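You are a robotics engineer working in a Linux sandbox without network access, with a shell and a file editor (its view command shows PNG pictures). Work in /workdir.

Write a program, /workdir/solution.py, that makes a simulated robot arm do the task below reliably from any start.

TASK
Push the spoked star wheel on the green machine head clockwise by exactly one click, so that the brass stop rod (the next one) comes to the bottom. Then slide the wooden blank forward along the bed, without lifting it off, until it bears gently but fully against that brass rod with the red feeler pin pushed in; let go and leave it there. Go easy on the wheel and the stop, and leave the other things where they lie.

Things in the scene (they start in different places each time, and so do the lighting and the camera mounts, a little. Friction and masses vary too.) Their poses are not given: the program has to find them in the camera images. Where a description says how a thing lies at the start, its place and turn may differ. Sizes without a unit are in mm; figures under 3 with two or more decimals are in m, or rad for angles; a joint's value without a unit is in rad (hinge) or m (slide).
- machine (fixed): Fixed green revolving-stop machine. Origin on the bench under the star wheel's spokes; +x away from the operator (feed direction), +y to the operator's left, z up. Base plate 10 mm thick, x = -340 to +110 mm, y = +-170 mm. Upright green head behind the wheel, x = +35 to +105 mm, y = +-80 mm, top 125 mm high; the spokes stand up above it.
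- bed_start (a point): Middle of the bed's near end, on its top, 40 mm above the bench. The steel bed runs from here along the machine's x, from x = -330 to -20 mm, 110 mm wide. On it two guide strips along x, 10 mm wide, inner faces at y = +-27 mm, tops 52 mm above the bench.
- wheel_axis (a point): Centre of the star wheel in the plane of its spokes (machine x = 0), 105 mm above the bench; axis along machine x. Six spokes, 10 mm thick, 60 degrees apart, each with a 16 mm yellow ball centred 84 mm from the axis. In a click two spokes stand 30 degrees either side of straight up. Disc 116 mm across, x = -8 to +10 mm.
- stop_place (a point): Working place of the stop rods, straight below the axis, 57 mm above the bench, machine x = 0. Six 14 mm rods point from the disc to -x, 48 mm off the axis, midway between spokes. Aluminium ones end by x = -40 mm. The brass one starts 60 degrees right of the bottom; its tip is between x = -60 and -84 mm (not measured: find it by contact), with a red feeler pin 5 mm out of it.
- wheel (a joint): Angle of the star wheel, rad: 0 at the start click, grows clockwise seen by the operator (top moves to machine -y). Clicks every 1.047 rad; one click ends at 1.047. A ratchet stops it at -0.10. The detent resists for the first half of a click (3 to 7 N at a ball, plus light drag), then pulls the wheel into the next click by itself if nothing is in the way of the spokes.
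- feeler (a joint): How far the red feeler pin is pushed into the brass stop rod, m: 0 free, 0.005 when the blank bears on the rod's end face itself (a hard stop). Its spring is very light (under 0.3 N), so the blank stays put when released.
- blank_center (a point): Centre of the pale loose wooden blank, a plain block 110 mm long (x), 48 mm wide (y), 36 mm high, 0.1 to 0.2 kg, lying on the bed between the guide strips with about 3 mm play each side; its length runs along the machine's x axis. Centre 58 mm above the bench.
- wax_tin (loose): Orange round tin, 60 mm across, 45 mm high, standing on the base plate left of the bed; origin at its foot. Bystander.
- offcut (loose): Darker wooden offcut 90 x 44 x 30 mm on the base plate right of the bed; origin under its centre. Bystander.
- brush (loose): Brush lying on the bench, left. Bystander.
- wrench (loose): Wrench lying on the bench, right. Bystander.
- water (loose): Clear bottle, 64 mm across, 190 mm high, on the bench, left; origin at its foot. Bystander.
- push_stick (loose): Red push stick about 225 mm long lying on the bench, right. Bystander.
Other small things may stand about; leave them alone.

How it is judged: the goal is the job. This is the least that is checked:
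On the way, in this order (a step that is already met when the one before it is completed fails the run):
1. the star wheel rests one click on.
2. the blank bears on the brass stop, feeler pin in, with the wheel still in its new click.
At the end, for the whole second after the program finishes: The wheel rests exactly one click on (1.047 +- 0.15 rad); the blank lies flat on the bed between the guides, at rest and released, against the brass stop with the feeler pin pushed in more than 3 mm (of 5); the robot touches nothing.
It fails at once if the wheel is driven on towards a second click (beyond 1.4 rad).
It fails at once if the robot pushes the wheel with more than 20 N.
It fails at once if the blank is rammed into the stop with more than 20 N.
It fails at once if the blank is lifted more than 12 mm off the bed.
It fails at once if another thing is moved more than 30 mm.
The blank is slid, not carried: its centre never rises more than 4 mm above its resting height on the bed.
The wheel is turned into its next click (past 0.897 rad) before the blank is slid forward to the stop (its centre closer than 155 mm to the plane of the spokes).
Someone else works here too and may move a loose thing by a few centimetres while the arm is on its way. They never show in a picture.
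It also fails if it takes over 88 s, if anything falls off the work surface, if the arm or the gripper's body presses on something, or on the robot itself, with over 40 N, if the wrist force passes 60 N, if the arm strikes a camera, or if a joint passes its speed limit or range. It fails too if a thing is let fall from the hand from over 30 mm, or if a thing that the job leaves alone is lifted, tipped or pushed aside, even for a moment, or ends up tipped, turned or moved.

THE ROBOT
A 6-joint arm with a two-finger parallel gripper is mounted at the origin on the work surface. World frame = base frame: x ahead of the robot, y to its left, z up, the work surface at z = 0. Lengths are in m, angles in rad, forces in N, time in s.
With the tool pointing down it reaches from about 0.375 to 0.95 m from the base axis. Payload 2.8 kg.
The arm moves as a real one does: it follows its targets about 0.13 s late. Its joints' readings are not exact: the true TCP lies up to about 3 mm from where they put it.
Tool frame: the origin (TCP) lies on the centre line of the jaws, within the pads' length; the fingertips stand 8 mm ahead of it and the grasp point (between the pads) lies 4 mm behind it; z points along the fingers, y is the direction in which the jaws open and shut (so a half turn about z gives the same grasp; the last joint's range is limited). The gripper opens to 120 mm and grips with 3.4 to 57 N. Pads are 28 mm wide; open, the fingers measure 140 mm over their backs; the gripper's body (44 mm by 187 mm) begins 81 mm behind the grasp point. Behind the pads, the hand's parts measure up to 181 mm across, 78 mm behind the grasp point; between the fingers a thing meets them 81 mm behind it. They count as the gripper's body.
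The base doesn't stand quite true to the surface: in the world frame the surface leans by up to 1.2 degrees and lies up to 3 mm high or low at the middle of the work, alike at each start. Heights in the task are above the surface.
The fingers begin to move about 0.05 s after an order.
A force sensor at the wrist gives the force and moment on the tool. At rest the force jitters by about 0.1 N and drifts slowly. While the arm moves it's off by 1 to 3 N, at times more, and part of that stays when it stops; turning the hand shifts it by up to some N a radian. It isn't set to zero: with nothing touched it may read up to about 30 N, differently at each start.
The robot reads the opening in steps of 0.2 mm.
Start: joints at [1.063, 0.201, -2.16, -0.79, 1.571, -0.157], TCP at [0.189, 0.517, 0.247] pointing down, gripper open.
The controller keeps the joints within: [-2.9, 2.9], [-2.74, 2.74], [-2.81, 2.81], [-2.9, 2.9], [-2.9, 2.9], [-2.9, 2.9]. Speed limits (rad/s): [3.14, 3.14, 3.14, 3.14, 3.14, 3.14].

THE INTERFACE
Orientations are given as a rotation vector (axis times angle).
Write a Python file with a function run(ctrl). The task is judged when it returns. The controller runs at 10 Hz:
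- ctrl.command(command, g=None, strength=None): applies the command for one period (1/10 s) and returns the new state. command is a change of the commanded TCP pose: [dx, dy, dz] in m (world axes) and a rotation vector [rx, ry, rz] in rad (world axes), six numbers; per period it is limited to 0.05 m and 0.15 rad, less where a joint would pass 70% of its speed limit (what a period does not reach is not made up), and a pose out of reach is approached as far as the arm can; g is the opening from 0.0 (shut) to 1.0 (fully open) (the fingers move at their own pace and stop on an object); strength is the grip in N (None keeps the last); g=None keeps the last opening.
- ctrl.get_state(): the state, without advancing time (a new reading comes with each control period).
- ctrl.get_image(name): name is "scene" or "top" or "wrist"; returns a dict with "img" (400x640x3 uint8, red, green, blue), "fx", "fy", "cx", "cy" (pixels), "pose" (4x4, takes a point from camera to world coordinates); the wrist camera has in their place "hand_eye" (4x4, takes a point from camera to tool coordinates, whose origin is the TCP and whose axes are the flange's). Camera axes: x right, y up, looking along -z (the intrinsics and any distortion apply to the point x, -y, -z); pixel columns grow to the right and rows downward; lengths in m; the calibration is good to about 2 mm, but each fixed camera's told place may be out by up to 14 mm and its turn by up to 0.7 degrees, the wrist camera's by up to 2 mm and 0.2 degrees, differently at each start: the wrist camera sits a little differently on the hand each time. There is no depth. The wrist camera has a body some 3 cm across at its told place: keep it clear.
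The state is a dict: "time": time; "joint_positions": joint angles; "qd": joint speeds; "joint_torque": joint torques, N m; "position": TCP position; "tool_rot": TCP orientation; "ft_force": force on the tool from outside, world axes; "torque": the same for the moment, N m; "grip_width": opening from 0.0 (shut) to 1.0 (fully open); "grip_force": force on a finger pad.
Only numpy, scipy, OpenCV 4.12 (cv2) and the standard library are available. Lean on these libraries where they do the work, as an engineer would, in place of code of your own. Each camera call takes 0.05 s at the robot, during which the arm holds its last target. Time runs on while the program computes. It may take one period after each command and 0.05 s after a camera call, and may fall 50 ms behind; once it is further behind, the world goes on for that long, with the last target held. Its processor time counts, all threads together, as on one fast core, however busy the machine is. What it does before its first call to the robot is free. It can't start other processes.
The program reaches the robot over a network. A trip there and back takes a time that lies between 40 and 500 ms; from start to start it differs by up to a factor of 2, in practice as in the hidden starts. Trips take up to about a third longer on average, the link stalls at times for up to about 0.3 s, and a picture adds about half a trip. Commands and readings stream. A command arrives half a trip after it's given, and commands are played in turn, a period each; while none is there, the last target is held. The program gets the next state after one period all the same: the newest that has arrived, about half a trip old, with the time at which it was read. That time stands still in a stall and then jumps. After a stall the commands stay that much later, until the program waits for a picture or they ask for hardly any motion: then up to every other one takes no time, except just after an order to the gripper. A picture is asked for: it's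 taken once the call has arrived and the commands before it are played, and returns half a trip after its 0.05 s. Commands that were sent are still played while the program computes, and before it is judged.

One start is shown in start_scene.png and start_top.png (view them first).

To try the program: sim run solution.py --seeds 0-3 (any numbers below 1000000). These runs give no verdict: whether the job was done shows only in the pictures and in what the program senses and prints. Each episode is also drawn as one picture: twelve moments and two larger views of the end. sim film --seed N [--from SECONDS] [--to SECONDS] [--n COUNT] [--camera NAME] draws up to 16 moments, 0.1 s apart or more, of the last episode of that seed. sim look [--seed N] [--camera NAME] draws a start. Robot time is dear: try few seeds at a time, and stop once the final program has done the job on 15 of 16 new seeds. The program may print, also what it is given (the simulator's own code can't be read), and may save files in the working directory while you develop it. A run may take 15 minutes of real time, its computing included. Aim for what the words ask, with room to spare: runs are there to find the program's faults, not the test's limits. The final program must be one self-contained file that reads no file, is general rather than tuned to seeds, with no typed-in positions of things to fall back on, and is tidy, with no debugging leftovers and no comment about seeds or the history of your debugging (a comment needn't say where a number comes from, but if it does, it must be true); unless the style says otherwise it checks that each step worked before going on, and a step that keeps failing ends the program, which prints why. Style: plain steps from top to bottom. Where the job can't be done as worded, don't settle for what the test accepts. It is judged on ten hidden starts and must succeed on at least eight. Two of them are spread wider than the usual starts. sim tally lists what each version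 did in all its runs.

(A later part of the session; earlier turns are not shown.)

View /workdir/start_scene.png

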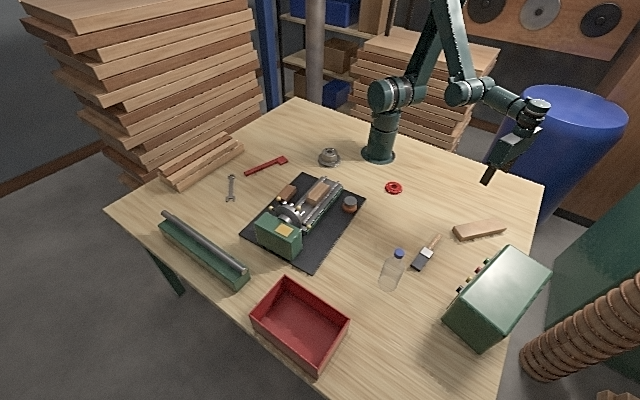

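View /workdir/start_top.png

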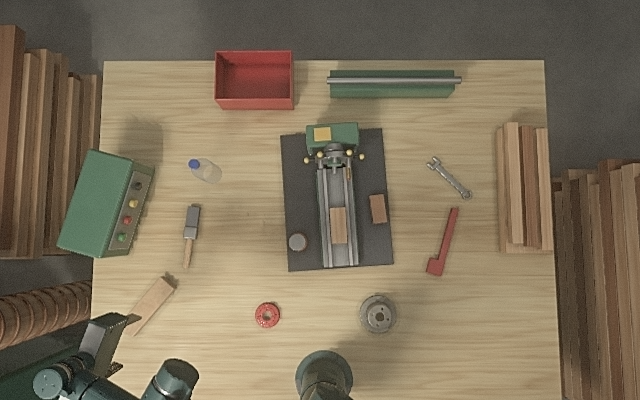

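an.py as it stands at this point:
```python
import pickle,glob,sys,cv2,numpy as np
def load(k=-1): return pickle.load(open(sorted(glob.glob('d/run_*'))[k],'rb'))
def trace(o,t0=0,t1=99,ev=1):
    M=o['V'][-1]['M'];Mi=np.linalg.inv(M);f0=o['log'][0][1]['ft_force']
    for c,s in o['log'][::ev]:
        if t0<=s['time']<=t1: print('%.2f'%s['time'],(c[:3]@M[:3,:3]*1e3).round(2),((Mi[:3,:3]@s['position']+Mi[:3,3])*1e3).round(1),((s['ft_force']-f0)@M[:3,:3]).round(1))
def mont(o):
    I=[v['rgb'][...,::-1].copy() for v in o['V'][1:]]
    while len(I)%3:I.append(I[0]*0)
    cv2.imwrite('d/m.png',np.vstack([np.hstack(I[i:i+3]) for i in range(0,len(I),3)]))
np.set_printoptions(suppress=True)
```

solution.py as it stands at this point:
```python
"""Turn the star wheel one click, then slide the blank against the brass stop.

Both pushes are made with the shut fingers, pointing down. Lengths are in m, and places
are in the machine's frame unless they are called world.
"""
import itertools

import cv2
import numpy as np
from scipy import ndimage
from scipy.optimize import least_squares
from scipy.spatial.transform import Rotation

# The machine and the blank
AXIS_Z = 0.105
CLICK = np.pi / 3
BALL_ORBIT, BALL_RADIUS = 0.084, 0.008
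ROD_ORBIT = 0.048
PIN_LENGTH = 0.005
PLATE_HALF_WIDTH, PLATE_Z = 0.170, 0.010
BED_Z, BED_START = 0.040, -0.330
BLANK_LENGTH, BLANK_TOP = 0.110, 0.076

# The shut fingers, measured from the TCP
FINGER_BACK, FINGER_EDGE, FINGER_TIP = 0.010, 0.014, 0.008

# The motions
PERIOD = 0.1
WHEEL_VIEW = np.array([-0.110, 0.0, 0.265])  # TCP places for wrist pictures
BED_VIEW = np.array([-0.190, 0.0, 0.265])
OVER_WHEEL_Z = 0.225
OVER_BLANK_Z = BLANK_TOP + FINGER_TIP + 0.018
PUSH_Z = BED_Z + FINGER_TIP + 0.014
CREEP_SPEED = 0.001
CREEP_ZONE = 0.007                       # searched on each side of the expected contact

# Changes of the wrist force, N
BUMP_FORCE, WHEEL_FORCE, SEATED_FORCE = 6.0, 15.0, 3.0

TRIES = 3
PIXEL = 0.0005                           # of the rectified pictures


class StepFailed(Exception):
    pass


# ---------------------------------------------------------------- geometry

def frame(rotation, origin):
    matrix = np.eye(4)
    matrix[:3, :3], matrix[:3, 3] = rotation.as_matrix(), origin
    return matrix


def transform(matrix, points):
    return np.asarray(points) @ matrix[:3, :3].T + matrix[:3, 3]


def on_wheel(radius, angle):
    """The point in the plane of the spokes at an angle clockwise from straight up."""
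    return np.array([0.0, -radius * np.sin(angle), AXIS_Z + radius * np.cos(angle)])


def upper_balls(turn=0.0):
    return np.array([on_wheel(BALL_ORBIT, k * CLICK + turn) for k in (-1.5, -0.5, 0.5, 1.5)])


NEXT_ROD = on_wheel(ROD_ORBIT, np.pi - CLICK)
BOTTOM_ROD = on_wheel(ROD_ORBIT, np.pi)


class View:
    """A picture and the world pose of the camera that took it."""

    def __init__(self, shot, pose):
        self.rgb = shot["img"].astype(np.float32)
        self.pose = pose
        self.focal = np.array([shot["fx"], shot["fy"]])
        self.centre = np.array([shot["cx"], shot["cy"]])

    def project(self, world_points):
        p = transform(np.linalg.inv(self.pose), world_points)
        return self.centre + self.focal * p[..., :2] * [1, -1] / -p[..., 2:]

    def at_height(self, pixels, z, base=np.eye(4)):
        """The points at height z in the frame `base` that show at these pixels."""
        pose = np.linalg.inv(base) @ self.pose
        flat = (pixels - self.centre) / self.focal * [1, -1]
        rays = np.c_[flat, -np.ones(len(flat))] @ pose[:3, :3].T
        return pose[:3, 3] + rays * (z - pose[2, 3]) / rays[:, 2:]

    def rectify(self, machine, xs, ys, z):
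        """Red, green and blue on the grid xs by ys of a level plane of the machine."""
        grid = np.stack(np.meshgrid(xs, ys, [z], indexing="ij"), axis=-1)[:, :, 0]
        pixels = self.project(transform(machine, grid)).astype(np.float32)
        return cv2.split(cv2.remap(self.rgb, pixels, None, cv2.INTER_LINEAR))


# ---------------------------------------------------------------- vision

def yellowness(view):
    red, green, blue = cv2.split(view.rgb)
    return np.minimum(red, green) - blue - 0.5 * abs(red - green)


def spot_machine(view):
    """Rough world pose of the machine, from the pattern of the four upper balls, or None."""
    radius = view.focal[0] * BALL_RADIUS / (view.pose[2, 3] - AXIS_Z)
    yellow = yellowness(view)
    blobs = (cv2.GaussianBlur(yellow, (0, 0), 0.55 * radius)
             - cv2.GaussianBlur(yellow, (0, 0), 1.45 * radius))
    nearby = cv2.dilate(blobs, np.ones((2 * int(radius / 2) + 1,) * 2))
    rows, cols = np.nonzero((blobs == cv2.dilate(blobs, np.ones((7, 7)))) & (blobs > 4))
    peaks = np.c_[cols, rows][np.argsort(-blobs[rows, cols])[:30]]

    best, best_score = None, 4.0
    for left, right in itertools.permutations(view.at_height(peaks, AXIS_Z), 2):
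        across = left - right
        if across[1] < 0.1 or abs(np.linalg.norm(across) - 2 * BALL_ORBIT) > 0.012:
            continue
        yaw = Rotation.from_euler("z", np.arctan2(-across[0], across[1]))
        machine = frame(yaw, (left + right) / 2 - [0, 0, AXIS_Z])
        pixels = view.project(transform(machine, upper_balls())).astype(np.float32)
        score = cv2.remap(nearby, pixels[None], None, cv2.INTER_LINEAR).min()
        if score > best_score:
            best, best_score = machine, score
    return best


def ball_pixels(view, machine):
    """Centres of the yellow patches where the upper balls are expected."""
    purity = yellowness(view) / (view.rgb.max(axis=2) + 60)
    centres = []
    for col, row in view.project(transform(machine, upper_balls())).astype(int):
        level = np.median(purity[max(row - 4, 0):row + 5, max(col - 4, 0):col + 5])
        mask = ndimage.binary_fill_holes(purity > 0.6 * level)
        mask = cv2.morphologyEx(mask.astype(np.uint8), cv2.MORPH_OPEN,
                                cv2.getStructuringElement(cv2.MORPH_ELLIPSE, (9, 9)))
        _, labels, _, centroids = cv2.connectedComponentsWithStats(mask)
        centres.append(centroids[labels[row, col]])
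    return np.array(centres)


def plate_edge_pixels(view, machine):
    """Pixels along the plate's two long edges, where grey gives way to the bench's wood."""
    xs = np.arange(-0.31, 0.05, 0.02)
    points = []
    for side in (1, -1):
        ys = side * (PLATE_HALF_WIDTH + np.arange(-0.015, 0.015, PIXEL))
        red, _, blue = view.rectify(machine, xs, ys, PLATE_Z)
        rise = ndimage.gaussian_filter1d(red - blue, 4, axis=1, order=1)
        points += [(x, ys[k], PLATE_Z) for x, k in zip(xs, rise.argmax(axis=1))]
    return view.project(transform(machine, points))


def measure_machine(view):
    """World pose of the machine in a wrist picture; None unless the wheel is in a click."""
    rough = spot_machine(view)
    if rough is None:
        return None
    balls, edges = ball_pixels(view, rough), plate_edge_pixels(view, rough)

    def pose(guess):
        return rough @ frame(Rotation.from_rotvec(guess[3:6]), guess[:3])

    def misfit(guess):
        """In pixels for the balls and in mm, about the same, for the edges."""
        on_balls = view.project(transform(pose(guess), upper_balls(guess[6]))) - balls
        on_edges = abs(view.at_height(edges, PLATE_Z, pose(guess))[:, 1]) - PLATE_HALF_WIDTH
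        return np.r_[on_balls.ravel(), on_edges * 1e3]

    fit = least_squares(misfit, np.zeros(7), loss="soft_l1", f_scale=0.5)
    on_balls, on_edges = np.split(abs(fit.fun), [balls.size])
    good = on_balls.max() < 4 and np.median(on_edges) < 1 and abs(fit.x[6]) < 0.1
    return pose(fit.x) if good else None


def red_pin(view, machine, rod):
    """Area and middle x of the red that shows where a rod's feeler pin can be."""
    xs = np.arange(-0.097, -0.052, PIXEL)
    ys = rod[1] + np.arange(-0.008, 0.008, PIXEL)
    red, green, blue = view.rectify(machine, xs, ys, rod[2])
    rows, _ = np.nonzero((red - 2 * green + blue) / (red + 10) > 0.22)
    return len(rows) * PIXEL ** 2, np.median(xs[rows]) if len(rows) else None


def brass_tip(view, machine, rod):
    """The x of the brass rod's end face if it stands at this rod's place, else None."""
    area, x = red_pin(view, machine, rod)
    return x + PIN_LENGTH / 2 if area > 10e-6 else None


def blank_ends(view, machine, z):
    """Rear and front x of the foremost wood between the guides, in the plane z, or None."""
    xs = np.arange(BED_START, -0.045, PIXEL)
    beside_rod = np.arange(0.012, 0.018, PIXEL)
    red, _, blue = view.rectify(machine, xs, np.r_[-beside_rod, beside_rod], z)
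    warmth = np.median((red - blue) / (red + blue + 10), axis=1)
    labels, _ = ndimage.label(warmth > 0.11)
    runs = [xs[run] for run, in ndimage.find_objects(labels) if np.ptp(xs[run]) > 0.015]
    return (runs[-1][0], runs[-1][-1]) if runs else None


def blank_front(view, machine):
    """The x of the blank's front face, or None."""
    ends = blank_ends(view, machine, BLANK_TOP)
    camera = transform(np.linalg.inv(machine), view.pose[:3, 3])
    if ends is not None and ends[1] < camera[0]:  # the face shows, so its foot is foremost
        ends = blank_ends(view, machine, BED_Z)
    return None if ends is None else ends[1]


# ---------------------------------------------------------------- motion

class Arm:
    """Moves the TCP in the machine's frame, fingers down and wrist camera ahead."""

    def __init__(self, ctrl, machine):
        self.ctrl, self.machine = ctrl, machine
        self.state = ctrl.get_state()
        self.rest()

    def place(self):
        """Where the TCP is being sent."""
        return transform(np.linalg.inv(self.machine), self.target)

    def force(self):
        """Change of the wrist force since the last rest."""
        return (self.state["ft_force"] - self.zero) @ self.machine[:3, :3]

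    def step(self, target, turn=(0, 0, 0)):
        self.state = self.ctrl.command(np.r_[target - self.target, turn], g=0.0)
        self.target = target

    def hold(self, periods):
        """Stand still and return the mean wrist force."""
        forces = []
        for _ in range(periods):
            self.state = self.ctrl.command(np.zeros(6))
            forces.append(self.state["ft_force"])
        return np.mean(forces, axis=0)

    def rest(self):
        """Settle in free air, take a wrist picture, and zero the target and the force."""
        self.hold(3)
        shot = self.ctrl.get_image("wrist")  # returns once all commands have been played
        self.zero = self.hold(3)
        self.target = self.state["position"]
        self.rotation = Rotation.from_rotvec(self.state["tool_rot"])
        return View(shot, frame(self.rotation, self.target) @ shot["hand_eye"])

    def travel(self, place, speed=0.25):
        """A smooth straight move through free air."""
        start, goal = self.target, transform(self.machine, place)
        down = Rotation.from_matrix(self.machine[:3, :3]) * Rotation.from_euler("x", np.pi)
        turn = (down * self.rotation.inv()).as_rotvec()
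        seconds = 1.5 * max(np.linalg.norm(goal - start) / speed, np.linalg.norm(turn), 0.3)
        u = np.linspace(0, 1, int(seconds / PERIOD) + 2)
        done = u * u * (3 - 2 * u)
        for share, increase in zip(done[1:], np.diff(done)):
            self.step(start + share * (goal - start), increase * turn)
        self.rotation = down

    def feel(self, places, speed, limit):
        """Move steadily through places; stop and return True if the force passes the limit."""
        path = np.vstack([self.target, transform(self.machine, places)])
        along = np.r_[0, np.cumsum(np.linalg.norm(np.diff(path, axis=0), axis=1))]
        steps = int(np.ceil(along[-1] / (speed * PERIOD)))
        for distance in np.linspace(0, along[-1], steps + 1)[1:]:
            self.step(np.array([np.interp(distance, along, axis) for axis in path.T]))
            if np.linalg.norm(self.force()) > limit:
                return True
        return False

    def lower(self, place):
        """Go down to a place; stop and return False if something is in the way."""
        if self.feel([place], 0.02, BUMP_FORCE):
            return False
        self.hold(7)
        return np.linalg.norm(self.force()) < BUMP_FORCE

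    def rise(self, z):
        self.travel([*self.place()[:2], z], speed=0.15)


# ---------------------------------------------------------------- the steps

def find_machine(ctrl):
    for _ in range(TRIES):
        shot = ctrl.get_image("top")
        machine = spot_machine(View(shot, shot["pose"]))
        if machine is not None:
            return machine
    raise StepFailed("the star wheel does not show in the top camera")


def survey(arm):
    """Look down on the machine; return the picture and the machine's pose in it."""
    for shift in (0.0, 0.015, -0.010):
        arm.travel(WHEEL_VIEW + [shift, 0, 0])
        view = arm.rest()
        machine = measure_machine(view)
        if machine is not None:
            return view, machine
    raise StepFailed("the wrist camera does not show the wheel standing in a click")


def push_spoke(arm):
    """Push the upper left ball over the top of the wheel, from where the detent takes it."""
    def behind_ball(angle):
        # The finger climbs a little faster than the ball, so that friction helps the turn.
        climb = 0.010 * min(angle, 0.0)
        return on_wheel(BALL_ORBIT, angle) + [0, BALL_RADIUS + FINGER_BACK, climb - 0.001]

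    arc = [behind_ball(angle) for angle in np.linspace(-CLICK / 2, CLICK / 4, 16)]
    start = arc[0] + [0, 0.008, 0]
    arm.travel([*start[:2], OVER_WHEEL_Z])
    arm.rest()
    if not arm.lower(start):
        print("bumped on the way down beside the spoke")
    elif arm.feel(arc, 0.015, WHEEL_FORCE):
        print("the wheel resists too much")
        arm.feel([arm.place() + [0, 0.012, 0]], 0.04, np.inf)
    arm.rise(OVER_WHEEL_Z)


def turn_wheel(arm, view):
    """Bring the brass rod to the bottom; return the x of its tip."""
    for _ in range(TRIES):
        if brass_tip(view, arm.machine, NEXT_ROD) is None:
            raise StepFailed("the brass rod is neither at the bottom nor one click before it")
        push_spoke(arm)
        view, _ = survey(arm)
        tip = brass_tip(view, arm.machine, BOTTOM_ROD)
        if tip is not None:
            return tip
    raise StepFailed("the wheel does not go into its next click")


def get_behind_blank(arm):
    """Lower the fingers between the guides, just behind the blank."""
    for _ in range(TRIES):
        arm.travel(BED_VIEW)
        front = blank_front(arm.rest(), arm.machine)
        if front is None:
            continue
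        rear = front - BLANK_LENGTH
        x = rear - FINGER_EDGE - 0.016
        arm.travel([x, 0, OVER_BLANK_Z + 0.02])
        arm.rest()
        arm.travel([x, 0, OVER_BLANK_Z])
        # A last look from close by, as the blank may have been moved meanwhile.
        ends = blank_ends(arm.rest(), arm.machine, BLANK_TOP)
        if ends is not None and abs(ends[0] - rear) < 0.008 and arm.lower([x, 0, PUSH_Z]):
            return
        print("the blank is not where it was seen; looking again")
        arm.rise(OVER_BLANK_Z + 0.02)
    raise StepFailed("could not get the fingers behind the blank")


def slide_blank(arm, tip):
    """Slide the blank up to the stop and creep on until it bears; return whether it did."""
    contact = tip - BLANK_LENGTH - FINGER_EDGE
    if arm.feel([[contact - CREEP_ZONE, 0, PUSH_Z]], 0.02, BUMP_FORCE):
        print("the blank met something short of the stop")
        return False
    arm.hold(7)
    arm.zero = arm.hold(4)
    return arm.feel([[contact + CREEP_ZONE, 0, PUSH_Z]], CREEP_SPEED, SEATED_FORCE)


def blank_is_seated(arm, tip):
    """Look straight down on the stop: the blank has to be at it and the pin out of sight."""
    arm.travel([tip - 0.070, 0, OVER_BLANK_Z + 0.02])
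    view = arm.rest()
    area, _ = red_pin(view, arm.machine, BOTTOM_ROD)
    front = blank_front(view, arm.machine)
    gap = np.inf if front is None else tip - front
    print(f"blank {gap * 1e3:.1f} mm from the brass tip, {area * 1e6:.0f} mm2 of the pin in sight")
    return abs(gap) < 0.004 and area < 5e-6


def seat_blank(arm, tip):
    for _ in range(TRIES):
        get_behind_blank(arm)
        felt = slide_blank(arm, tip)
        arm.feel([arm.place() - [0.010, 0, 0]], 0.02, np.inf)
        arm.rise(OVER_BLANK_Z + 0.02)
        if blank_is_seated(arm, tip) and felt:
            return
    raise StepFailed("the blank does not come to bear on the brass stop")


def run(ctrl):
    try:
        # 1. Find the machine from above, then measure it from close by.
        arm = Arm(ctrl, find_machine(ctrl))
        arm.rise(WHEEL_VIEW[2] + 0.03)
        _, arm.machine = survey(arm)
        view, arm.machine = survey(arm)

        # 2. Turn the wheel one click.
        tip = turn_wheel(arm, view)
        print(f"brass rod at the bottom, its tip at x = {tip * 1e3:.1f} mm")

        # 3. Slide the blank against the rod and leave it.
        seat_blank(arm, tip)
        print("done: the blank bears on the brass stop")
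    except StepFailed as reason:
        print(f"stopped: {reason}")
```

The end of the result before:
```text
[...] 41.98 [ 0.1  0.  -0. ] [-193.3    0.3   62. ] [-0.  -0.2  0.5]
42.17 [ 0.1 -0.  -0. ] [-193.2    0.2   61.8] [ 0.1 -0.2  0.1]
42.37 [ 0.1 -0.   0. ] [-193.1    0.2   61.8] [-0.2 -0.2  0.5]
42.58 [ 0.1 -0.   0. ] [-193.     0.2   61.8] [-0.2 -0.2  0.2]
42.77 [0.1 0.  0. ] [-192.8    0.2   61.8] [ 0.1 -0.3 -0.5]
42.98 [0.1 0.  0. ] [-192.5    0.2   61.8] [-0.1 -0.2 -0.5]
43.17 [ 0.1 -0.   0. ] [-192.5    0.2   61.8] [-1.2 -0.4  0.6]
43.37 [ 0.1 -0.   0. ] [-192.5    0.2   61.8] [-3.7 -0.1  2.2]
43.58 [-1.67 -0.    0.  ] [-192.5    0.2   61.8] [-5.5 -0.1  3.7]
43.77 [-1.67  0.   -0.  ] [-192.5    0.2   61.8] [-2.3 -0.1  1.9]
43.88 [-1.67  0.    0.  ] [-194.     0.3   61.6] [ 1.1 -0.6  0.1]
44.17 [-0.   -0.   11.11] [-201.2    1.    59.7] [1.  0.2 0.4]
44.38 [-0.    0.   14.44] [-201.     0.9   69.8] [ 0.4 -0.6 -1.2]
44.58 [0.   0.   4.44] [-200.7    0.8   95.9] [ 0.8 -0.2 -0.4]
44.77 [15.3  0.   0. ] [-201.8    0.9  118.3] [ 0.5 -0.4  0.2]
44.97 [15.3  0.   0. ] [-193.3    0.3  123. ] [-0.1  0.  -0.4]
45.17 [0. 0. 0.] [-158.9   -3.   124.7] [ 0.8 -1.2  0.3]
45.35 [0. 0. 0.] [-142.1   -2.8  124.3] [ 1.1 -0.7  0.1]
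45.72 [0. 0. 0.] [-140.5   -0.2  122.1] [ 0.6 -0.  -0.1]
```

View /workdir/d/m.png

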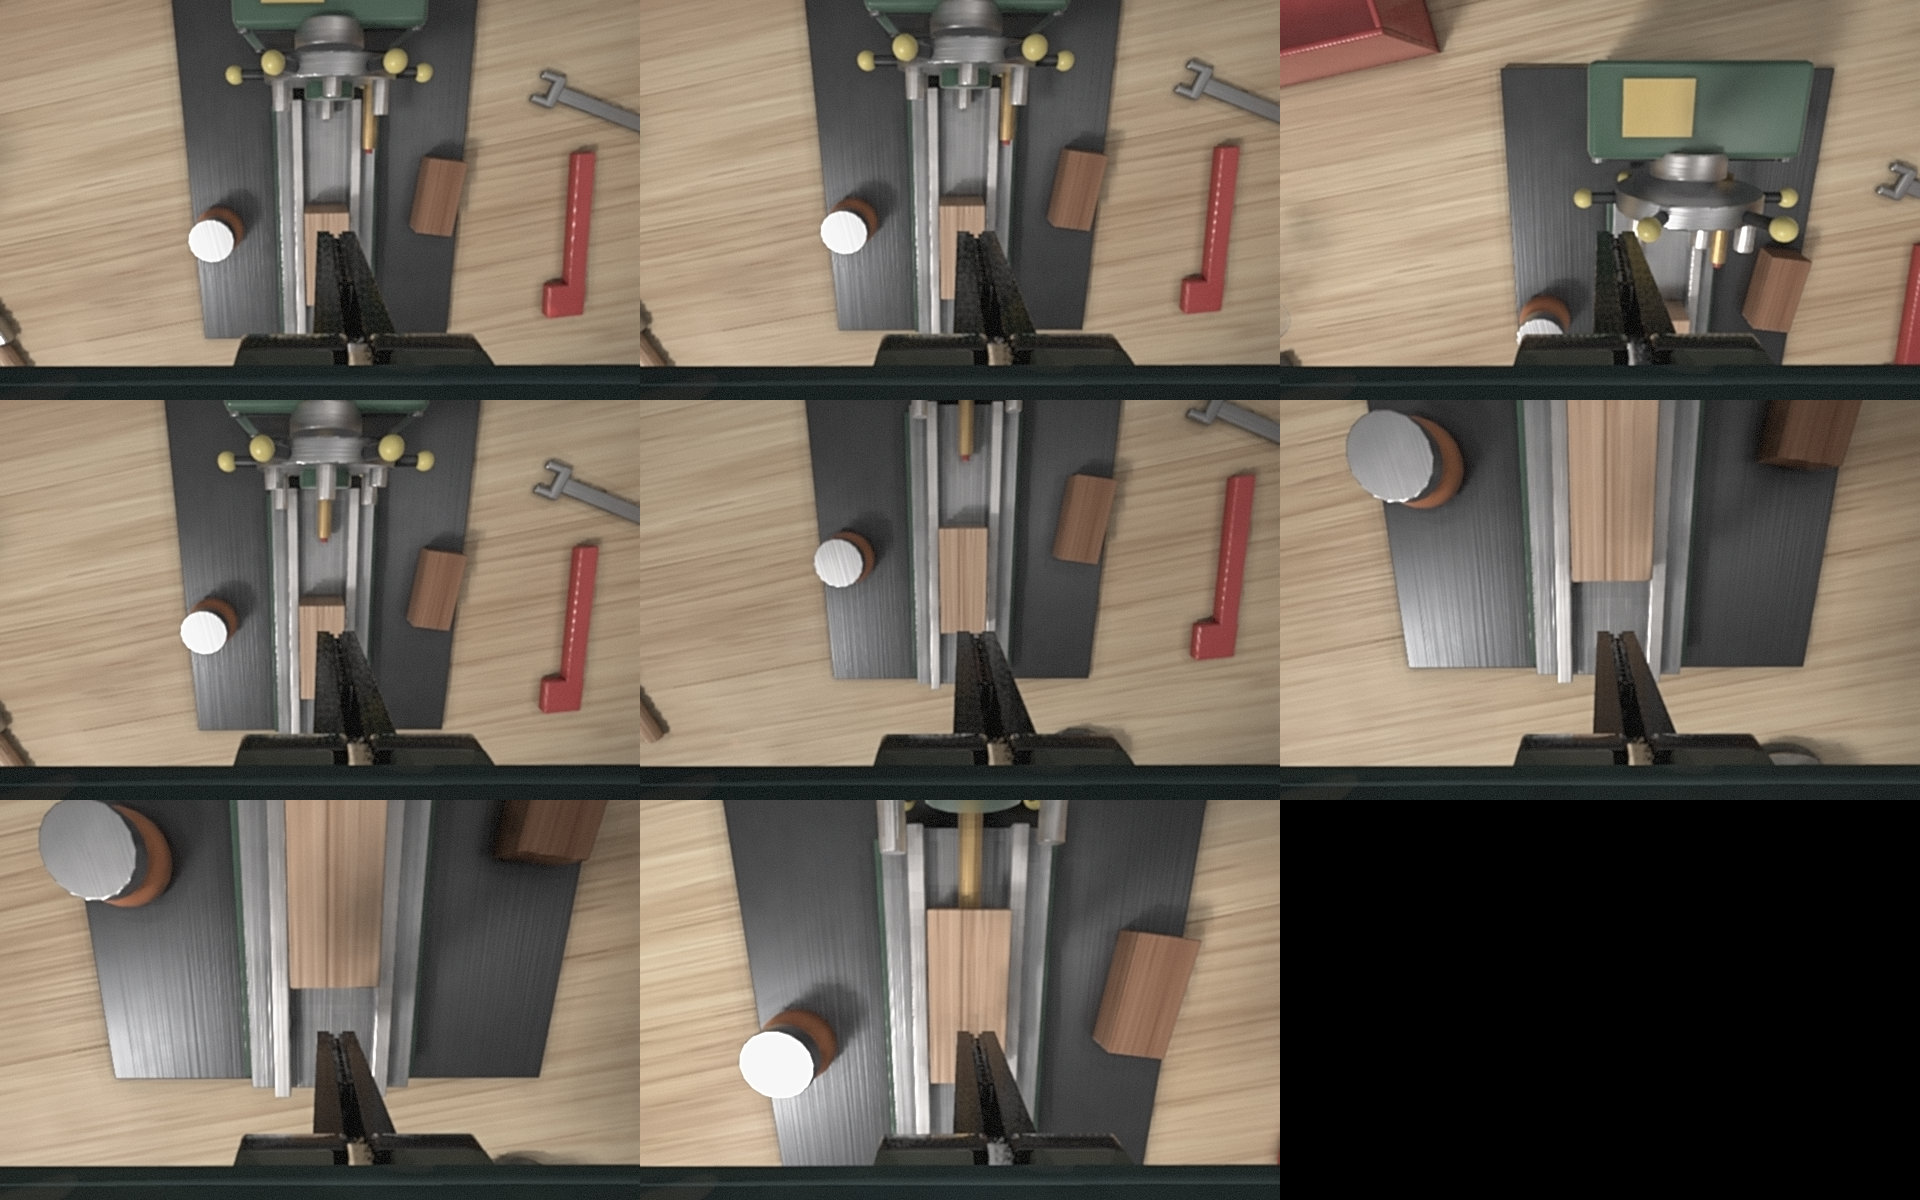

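```bash
cd /workdir; python3 - <<'E'
from an import *
from scipy.optimize import least_squares
from scipy.spatial.transform import Rotation as R
o=load();L=o['log']+pickle.load(open(sorted(glob.glob('d/ex1_*'))[-1],'rb'))['log']
q=np.array([s['joint_positions'] for _,s in L]);p=np.array([s['position'] for _,s in L])
r=p[:,0]*np.cos(q[:,0])+p[:,1]*np.sin(q[:,0]);t=-p[:,0]*np.sin(q[:,0])+p[:,1]*np.cos(q[:,0]);print(t.mean(),t.std())
best=None
import itertools
for s3,s4 in itertools.product((1,-1),(1,-1)):
    def B(q):
        a=[q[:,1],q[:,1]+s3*q[:,2],q[:,1]+s3*q[:,2]+s4*q[:,3]]
        return np.c_[np.ones(len(q)),np.exp(-1j*np.array(a).T)]
    c,res,*_=np.linalg.lstsq(B(q),r+1j*p[:,2],rcond=None);print(s3,s4,c.round(4),np.sqrt(res/len(q)))
print(q.min(0),q.max(0))
import solution as S
cap=pickle.load(open(glob.glob('d/cap*')[0],'rb'))['top']
for i in range(1,19):
    v=S.View(dict(cap,img=cv2.imread('pics/look_%d.png'%i)[...,::-1]),cap['pose']);M=S.spot_machine(v);e=S.blank_ends(v,M,.076)
    P=S.transform(M,[e[1]-.14,0,0]);print(i,M[:2,3].round(3),round(np.degrees(np.arctan2(M[1,0],M[0,0]))),np.round(e,3),np.linalg.norm(P).round(3))
E
```

```text
0.0856844328525718 0.0009914031874030114
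1 1 [ 0.1788+0.3091j  0.8055-0.2612j  0.665 +0.1601j -0.0859+0.1718j] [0.02232735]
1 -1 [ 0.0872+0.1011j  0.8383+0.1985j  0.3036+0.1745j -0.1379+0.0972j] [0.02667382]
-1 1 [-0.0001+0.3298j  0.    +0.4193j  0.    +0.369j   0.232 +0.2001j] [0.00000403]
-1 -1 [ 0.1501+0.0727j  0.0174+0.4077j -0.1076+0.3414j  0.0209+0.0571j] [0.01300906]
[-0.30360851 -0.14013269 -2.72188829 -2.0834544   1.55951013 -0.18265343] [ 1.06467592  0.6800448  -1.63489237 -0.57265894  1.59162643  1.27341157]
1 [0.684 0.203] 11 [-0.267 -0.153] 0.423
2 [0.714 0.029] -11 [-0.256 -0.142] 0.445
3 [ 0.739 -0.059] -1 [-0.279 -0.168] 0.435
4 [0.669 0.069] -11 [-0.252 -0.138] 0.415
5 [0.697 0.147] -5 [-0.276 -0.173] 0.423
6 [ 0.707 -0.112] -4 [-0.236 -0.125] 0.453
7 [0.71  0.134] -8 [-0.275 -0.164] 0.446
8 [0.724 0.024] 4 [-0.241 -0.131] 0.453
9 [ 0.671 -0.161] 6 [-0.248 -0.135] 0.441
10 [ 0.719 -0.119] -10 [-0.255 -0.143] 0.446
11 [0.674 0.072] -10 [-0.272 -0.159] 0.4
12 [0.681 0.156] -8 [-0.268 -0.158] 0.433
13 [0.683 0.19 ] -5 [-0.273 -0.17 ] 0.432
14 [ 0.717 -0.066] 6 [-0.255 -0.146] 0.443
15 [0.724 0.015] -12 [-0.256 -0.148] 0.449
16 [ 0.692 -0.02 ] -3 [-0.252 -0.144] 0.408
17 [ 0.718 -0.065] -5 [-0.271 -0.164] 0.417
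18 [0.711 0.084] -11 [-0.234 -0.127] 0.469
```

```bash
cd /workdir; cat > ed.py <<'E'
s=open('solution.py').read()
def rep(a,b):
    global s
    assert s.count(a)==1,a
    s=s.replace(a,b)
def between(a,b,new):
    global s
    i=s.index(a);j=s.index(b,i);s=s[:i]+new+s[j:]
def save(): open('solution.py','w').write(s)
E
python3 - <<'E'
from ed import *
rep("Both pushes are made with the shut fingers, pointing down. Lengths are in m, and places\nare in","Both pushes are made with the shut fingers. Lengths are in m, and places\nare in")
between("CREEP_SPEED","# Changes of",'''# The hand leans over the blank: it reaches nearer the base so, and presses the blank down.
LEAN = 0.25
FINGER_LEAD = FINGER_EDGE / np.cos(LEAN) + (BLANK_TOP - PUSH_Z) * np.tan(LEAN)
CREEP_SPEED = 0.0005                     # the stop is stiff and the force arrives late
CREEP_ZONE = 0.006                       # searched on each side of the expected contact

''')
rep("OVER_BLANK_Z = BLANK_TOP + FINGER_TIP + 0.018","OVER_BLANK_Z = BLANK_TOP + FINGER_TIP + 0.020")
rep("PUSH_Z = BED_Z + FINGER_TIP + 0.014","PUSH_Z = BED_Z + FINGER_TIP + 0.016")
between("    def travel(","    def feel(",'''    def glide(self, place, rotation):
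        """A smooth straight move through free air."""
        start, goal = self.target, transform(self.machine, place)
        turn = (rotation * self.rotation.inv()).as_rotvec()
        distance = np.linalg.norm(goal - start)
        seconds = max(distance / 0.22, np.sqrt(distance / 0.1), np.linalg.norm(turn) / 0.5)
        u = np.linspace(0, 1, int(seconds / PERIOD) + 2)
        done = u * u * (3 - 2 * u)
        for share, increase in zip(done[1:], np.diff(done)):
            self.step(start + share * (goal - start), increase * turn)
        self.rotation = rotation

    def travel(self, place, lean=0.0):
        upright = Rotation.from_euler("xy", [np.pi, lean])
        self.glide(place, Rotation.from_matrix(self.machine[:3, :3]) * upright)

    def rise(self, z):
        self.glide([*self.place()[:2], z], self.rotation)

''')
rep('''
    def rise(self, z):
        self.travel([*self.place()[:2], z], speed=0.15)
''','')
rep('''            self.step(np.array([np.interp(distance, along, axis) for axis in path.T]))
''','''            read_at = self.state["time"]
            self.step(np.array([np.interp(distance, along, axis) for axis in path.T]))
            if self.state["time"] == read_at:  # the link has stalled: go easy while blind
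                self.hold(1)
''')
rep("x = rear - FINGER_EDGE - 0.016","x = rear - FINGER_LEAD - 0.014")
rep("arm.travel([x, 0, OVER_BLANK_Z + 0.02])","arm.travel([x, 0, OVER_BLANK_Z + 0.02], LEAN)")
rep("arm.travel([x, 0, OVER_BLANK_Z])","arm.travel([x, 0, OVER_BLANK_Z], LEAN)")
rep("BLANK_LENGTH - FINGER_EDGE","BLANK_LENGTH - FINGER_LEAD")
rep('''    return arm.feel([[contact + CREEP_ZONE, 0, PUSH_Z]], CREEP_SPEED, SEATED_FORCE)
''','''    while arm.feel([[contact + CREEP_ZONE, 0, PUSH_Z]], CREEP_SPEED, SEATED_FORCE):
        push = (arm.zero - arm.hold(5)) @ arm.machine[:3, 0]
        if push > 0.7 * SEATED_FORCE:  # a lasting force from ahead, not a jolt
            print(f"stop felt with {push:.1f} N, "
                  f"{(arm.place()[0] - contact) * 1e3:+.1f} mm from where it was expected")
            return True
        if np.linalg.norm(arm.force()) > BUMP_FORCE:
            break
    print("the stop was not felt")
    return False
''')
rep("steps = int(np.ceil(along[-1] / (speed * PERIOD)))","steps = round(along[-1] / (speed * PERIOD))")
between("def red_pin","def blank_ends",'''def warm_runs(view, machine, xs, ys, z):
    """The stretches of xs, as (first, last), where wood or brass shows against the steel."""
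    red, _, blue = view.rectify(machine, xs, ys, z)
    warmth = np.median((red - blue) / (red + blue + 10), axis=1)
    labels, _ = ndimage.label(warmth > 0.11)
    return [xs[run][[0, -1]] for run, in ndimage.find_objects(labels)]


def brass_tip(view, machine, rod):
    """The x of the brass rod's end face if it stands at this rod's place, else None."""
    xs = np.arange(-0.098, -0.046, PIXEL)  # beyond the aluminium rods
    ys = rod[1] + np.arange(-0.004, 0.004, PIXEL)
    for pin_end, last in warm_runs(view, machine, xs, ys, rod[2]):
        if last > -0.050 and xs[0] < pin_end < -0.058:
            return pin_end + PIN_LENGTH
    return None


def pin_area(view, machine, tip):
    """How much red shows around the brass tip at the bottom, in m2."""
    xs, ys = tip + np.arange(-0.010, 0.005, PIXEL), np.arange(-0.008, 0.008, PIXEL)
    red, green, blue = view.rectify(machine, xs, ys, BOTTOM_ROD[2])
    return np.count_nonzero((red - 2 * green + blue) / (red + 10) > 0.22) * PIXEL ** 2


''')
between("    red, _, blue = view.rectify(machine, xs, np.r_","def blank_front",'''    runs = warm_runs(view, machine, xs, np.r_[-beside_rod, beside_rod], z)
    return next((run for run in reversed(runs) if np.ptp(run) > 0.015), None)


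''')
rep("area, _ = red_pin(view, arm.machine, BOTTOM_ROD)","area = pin_area(view, arm.machine, tip)")
save()
E
cat solution.py rec.py > dev.py; sim run dev.py --seeds 1-4
```

```text
seed 1: ran (53.18 s, 0.42 s of it while the program computed)
  peaks (forces smoothed over 0.04 s; joint_speed as a share of its limit): {'wrist_N': 6.89, 'joint_speed': 0.19}
  printed:
    M (array([ 0.6829,  0.2136, -0.0064]), array([ 0.56,  1.36, 10.16]))
    M (array([ 0.6825,  0.2146, -0.0063]), array([ 0.29,  1.34, 10.23]))
    M (array([ 0.6822,  0.2153, -0.0066]), array([ 0.25,  1.36, 10.26]))
    brass rod at the bottom, its tip at x = -62.5 mm
    stop felt with 4.2 N, +1.3 mm from where it was expected
    blank 0.5 mm from the brass tip, 0 mm2 of the pin in sight
    done: the blank bears on the brass stop
seed 2: ran (52.84 s, 0.25 s of it while the program computed)
  peaks (forces smoothed over 0.04 s; joint_speed as a share of its limit): {'wrist_N': 6.74, 'joint_speed': 0.21}
  printed:
    M (array([ 0.7046,  0.0348, -0.0074]), array([-0.21,  1.37, -9.56]))
    M (array([ 0.7049,  0.0355, -0.0066]), array([-0.32,  1.21, -9.52]))
    M (array([ 0.7049,  0.0354, -0.0072]), array([-0.4 ,  1.23, -9.5 ]))
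    brass rod at the bottom, its tip at x = -81.5 mm
    stop felt with 2.3 N, +1.7 mm from where it was expected
    blank -0.0 mm from the brass tip, 0 mm2 of the pin in sight
    done: the blank bears on the brass stop
seed 3: ran (51.93 s, 0.2 s of it while the program computed)
  peaks (forces smoothed over 0.04 s; joint_speed as a share of its limit): {'wrist_N': 7.12, 'joint_speed': 0.22}
  printed:
    M (array([ 0.7196, -0.0234, -0.007 ]), array([0.03, 1.2 , 1.78]))
    M (array([ 0.7195, -0.0229, -0.007 ]), array([-0.03,  1.18,  1.83]))
    M (array([ 0.7195, -0.0232, -0.0071]), array([0.02, 1.15, 1.79]))
    brass rod at the bottom, its tip at x = -63.5 mm
    stop felt with 3.3 N, +0.3 mm from where it was expected
    blank -0.0 mm from the brass tip, 0 mm2 of the pin in sight
    done: the blank bears on the brass stop
seed 4: ran (49.48 s, 0.51 s of it while the program computed)
  peaks (forces smoothed over 0.04 s; joint_speed as a share of its limit): {'wrist_N': 7.0, 'joint_speed': 0.19}
  printed:
    M (array([ 0.6722,  0.0942, -0.0083]), array([ 0.24,  1.24, -9.68]))
    M (array([ 0.6716,  0.0948, -0.0084]), array([ 0.16,  1.21, -9.62]))
    M (array([ 0.6712,  0.0949, -0.0087]), array([ 0.15,  1.24, -9.63]))
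    brass rod at the bottom, its tip at x = -76.0 mm
    stop felt with 2.3 N, -0.2 mm from where it was expected
    blank 0.5 mm from the brass tip, 0 mm2 of the pin in sight
    done: the blank bears on the brass stop
seed 1 drawn, picture: /workdir/pics/film_7_1.png
seed 2 drawn, picture: /workdir/pics/film_7_2.png
seed 3 drawn, picture: /workdir/pics/film_7_3.png
seed 4 drawn, picture: /workdir/pics/film_7_4.png
4 run
```

View /workdir/pics/film_7_2.png

```bash
cd /workdir; python3 -c "
from an import *
import solution as S
rows=[]
for k in range(-4,0):
    o=load(k);print([round(v['t'],1) for v in o['V']])
    rows.append(np.hstack([o['V'][i]['rgb'][:300,120:520,::-1] for i in (4,5,7,8)]))
    M=o['V'][-1]['M']
    T=np.array([s['time'] for c,s in o['log']]);F=np.array([s['ft_force'] for c,s in o['log']])@M[:3,:3];P=S.transform(np.linalg.inv(M),[s['position'] for c,s in o['log']])
    F-=F[0];n=np.linalg.norm(F,axis=1)
    w=P[:,2]<.07;print(' wheel',n[~w].max().round(1),'blank',n[w].max().round(1),'z',P[w&(P[:,0]>P[w,0].min()+.012),2].min().round(4),P[w&(P[:,0]>P[w,0].min()+.012),2].max().round(4))
cv2.imwrite('d/m.png',np.vstack(rows))
o=load(-3);t=o['V'][-1]['t'];trace(o,t-7,t-2)"
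```

View /workdir/d/m.png

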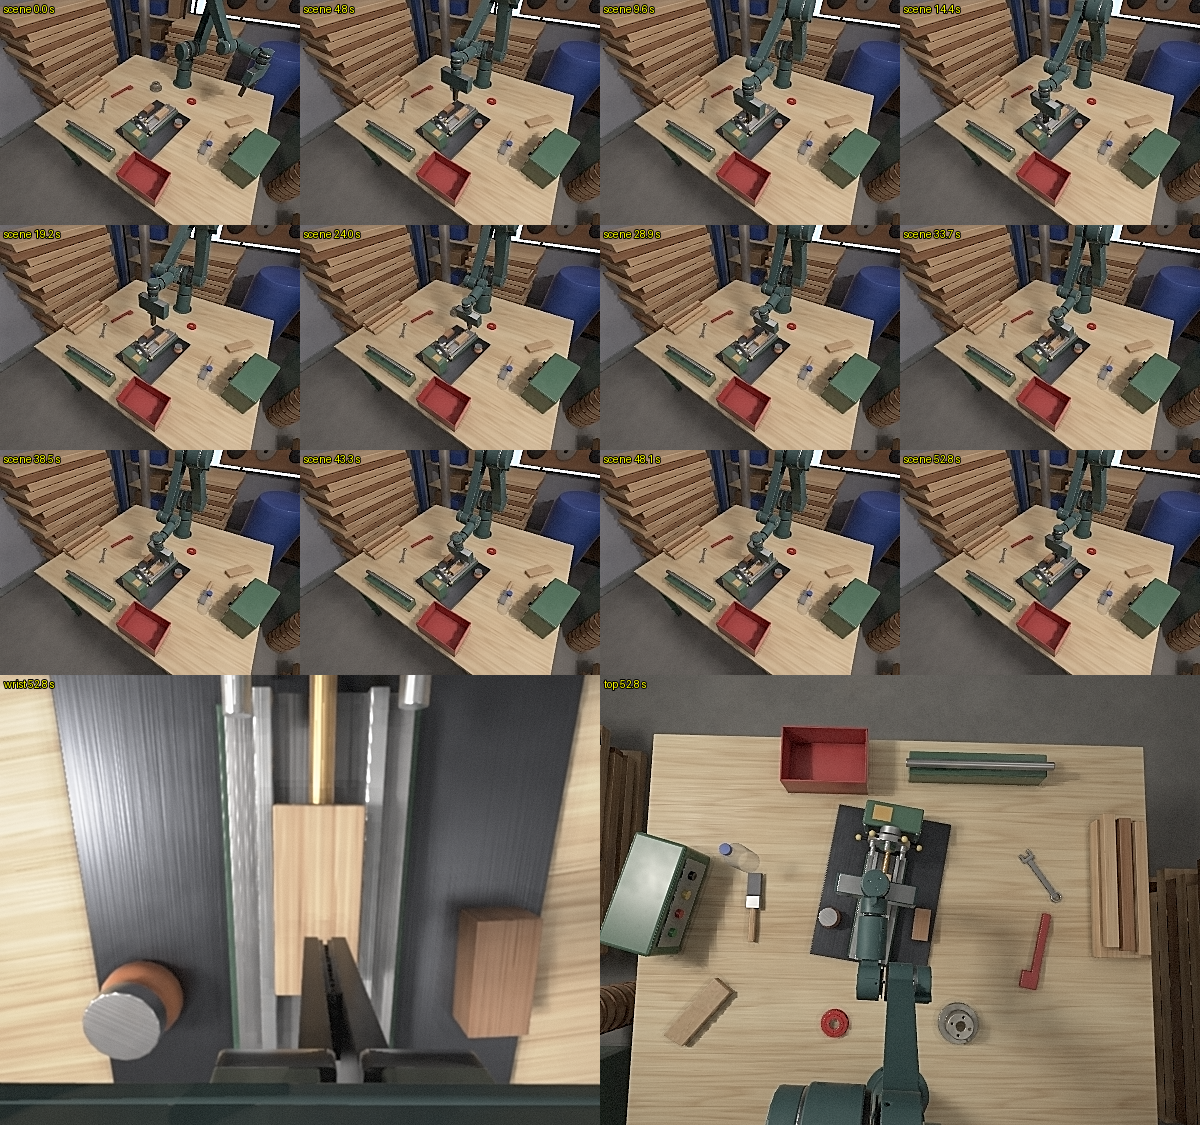

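```text
[1.3, 5.8, 7.0, 9.0, 20.0, 21.7, 23.8, 25.1, 48.0]
 wheel 7.7 blank 4.8 z 0.0615 0.0674
[1.0, 5.7, 6.9, 8.8, 19.9, 21.5, 23.6, 24.9, 50.6]
 wheel 7.2 blank 4.7 z 0.0616 0.0698
[1.2, 5.6, 6.8, 8.8, 19.7, 21.4, 23.5, 24.7, 51.5]
 wheel 7.3 blank 4.5 z 0.0614 0.0654
[1.2, 5.1, 6.5, 8.5, 19.5, 21.2, 23.4, 24.6, 51.8]
 wheel 7.5 blank 6.2 z 0.0613 0.0673
43.64 [ 0.05  0.   -0.  ] [-192.6    0.1   64. ] [-0.6 -0.2 -0.6]
43.75 [ 0.05 -0.    0.  ] [-192.6    0.1   64. ] [-0.3  0.2 -0.8]
43.85 [ 0.05  0.   -0.  ] [-192.5    0.1   64.1] [-0.4 -0.2 -0.3]
43.94 [ 0.05  0.   -0.  ] [-192.4    0.1   64.1] [-0.3 -0.  -0.9]
44.04 [0.05 0.   0.  ] [-192.3    0.    64.1] [-0.4 -0.2 -0.3]
44.15 [0.05 0.   0.  ] [-192.2    0.    63.9] [-0.7 -0.1  0.8]
44.24 [ 0.05  0.   -0.  ] [-192.2   -0.    63.9] [-1.1 -0.1  0.9]
44.35 [ 0.05  0.   -0.  ] [-192.1   -0.    63.9] [-0.9  0.2  0.7]
44.45 [ 0.05 -0.    0.  ] [-192.1   -0.    63.9] [-1.  -0.1  0.6]
44.55 [0.05 0.   0.  ] [-192.1   -0.    64. ] [-1.  -0.1  0.3]
44.65 [ 0.05  0.   -0.  ] [-192.1   -0.    63.9] [-0.2 -0.   0.1]
44.74 [ 0.05 -0.    0.  ] [-192.1   -0.    63.9] [-0.3 -0.2 -0.2]
44.85 [ 0.05  0.   -0.  ] [-192.1    0.    63.9] [-0.7 -0.5 -0.2]
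44.94 [0.05 0.   0.  ] [-192.1    0.1   63.9] [-0.8 -0.1 -0.2]
45.04 [ 0.05 -0.    0.  ] [-192.     0.1   63.9] [-0.7  0.  -0.3]
45.15 [ 0.05  0.   -0.  ] [-191.9    0.1   64. ] [-0.7 -0.1 -0.8]
45.24 [ 0.05  0.   -0.  ] [-191.8    0.1   64. ] [-0.6 -0.2 -0.6]
45.34 [ 0.05 -0.    0.  ] [-191.7    0.    64.1] [-1.  -0.  -0.7]
45.45 [0.05 0.   0.  ] [-191.6    0.    63.9] [-0.8  0.4  0.6]
45.55 [ 0.05  0.   -0.  ] [-191.5   -0.    63.9] [-0.8 -0.   0.6]
45.65 [ 0.05 -0.    0.  ] [-191.5   -0.    63.9] [-1.   0.   0.6]
45.75 [ 0.05  0.   -0.  ] [-191.4    0.2   63.9] [-0.7 -0.1  0.3]
45.85 [ 0.05  0.   -0.  ] [-191.5    0.4   63.8] [ 0.1 -0.1 -0.4]
45.94 [0.05 0.   0.  ] [-191.5    0.5   63.8] [-0.1  0.  -0.4]
46.04 [ 0.05  0.   -0.  ] [-191.6    0.5   63.7] [ 0.  -0.1 -0.4]
46.14 [ 0.05  0.   -0.  ] [-191.5    0.5   63.8] [ 0.  -0.3 -0.4]
46.24 [0.05 0.   0.  ] [-191.6    0.5   63.8] [ 0.  -0.1 -0.3]
46.34 [0.05 0.   0.  ] [-191.4    0.5   63.8] [-0.5  0.2 -0.6]
46.45 [ 0.05  0.   -0.  ] [-191.2    0.4   63.9] [-0.7 -0.3 -0.6]
46.55 [ 0.05  0.   -0.  ] [-191.2    0.4   63.9] [-0.8 -0.  -0.7]
46.64 [ 0.05 -0.    0.  ] [-191.2    0.4   63.9] [-0.8 -0.2 -0.9]
46.75 [ 0.05  0.   -0.  ] [-191.2    0.4   63.9] [-1.3  0.1 -0.7]
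46.85 [0.05 0.   0.  ] [-191.2    0.3   63.9] [-1.4 -0.2 -1. ]
46.95 [0.05 0.   0.  ] [-191.2    0.3   63.9] [-1.8 -0.3 -1.2]
47.04 [ 0.05  0.   -0.  ] [-191.1    0.3   63.9] [-1.9 -0.3 -0.8]
47.14 [ 0.05  0.   -0.  ] [-191.1    0.3   63.8] [-2.9 -0.   1.6]
47.24 [0. 0. 0.] [-191.1    0.3   63.7] [-3.8  0.2  2. ]
47.35 [0. 0. 0.] [-191.1    0.3   63.7] [-3.8 -0.   2.1]
47.45 [0. 0. 0.] [-191.1    0.3   63.7] [-3.7 -0.2  2.2]
47.55 [0. 0. 0.] [-191.1    0.3   63.7] [-3.9  0.1  2.2]
47.64 [0. 0. 0.] [-191.     0.3   63.8] [-3.8 -0.   2.2]
47.75 [-2. -0. -0.] [-191.     0.3   63.7] [-4.1 -0.3  2.2]
47.84 [-2.  0.  0.] [-191.1    0.3   63.7] [-4.  -0.5  2. ]
47.95 [-2. -0. -0.] [-191.1    0.3   63.7] [-1.2 -0.7  1.8]
48.04 [-2.  0.  0.] [-193.5    1.2   62.5] [-0.2 -0.3 -0.7]
48.15 [-2. -0. -0.] [-197.5    2.1   61.6] [-0.4 -0.1 -0.5]
48.24 [ 0.   -0.    2.58] [-198.8    2.3   62.7] [ 0.4 -0.3 -0.2]
48.35 [-0.  -0.   6.8] [-200.3    1.8   64.3] [ 0.1  0.1 -1. ]
48.45 [ 0.   -0.    9.61] [-198.6    0.8   69.8] [ 0.5  0.4 -0.7]
48.55 [-0.    0.   11.02] [-200.4    0.9   76.7] [-0.1  0.6 -1.2]
```

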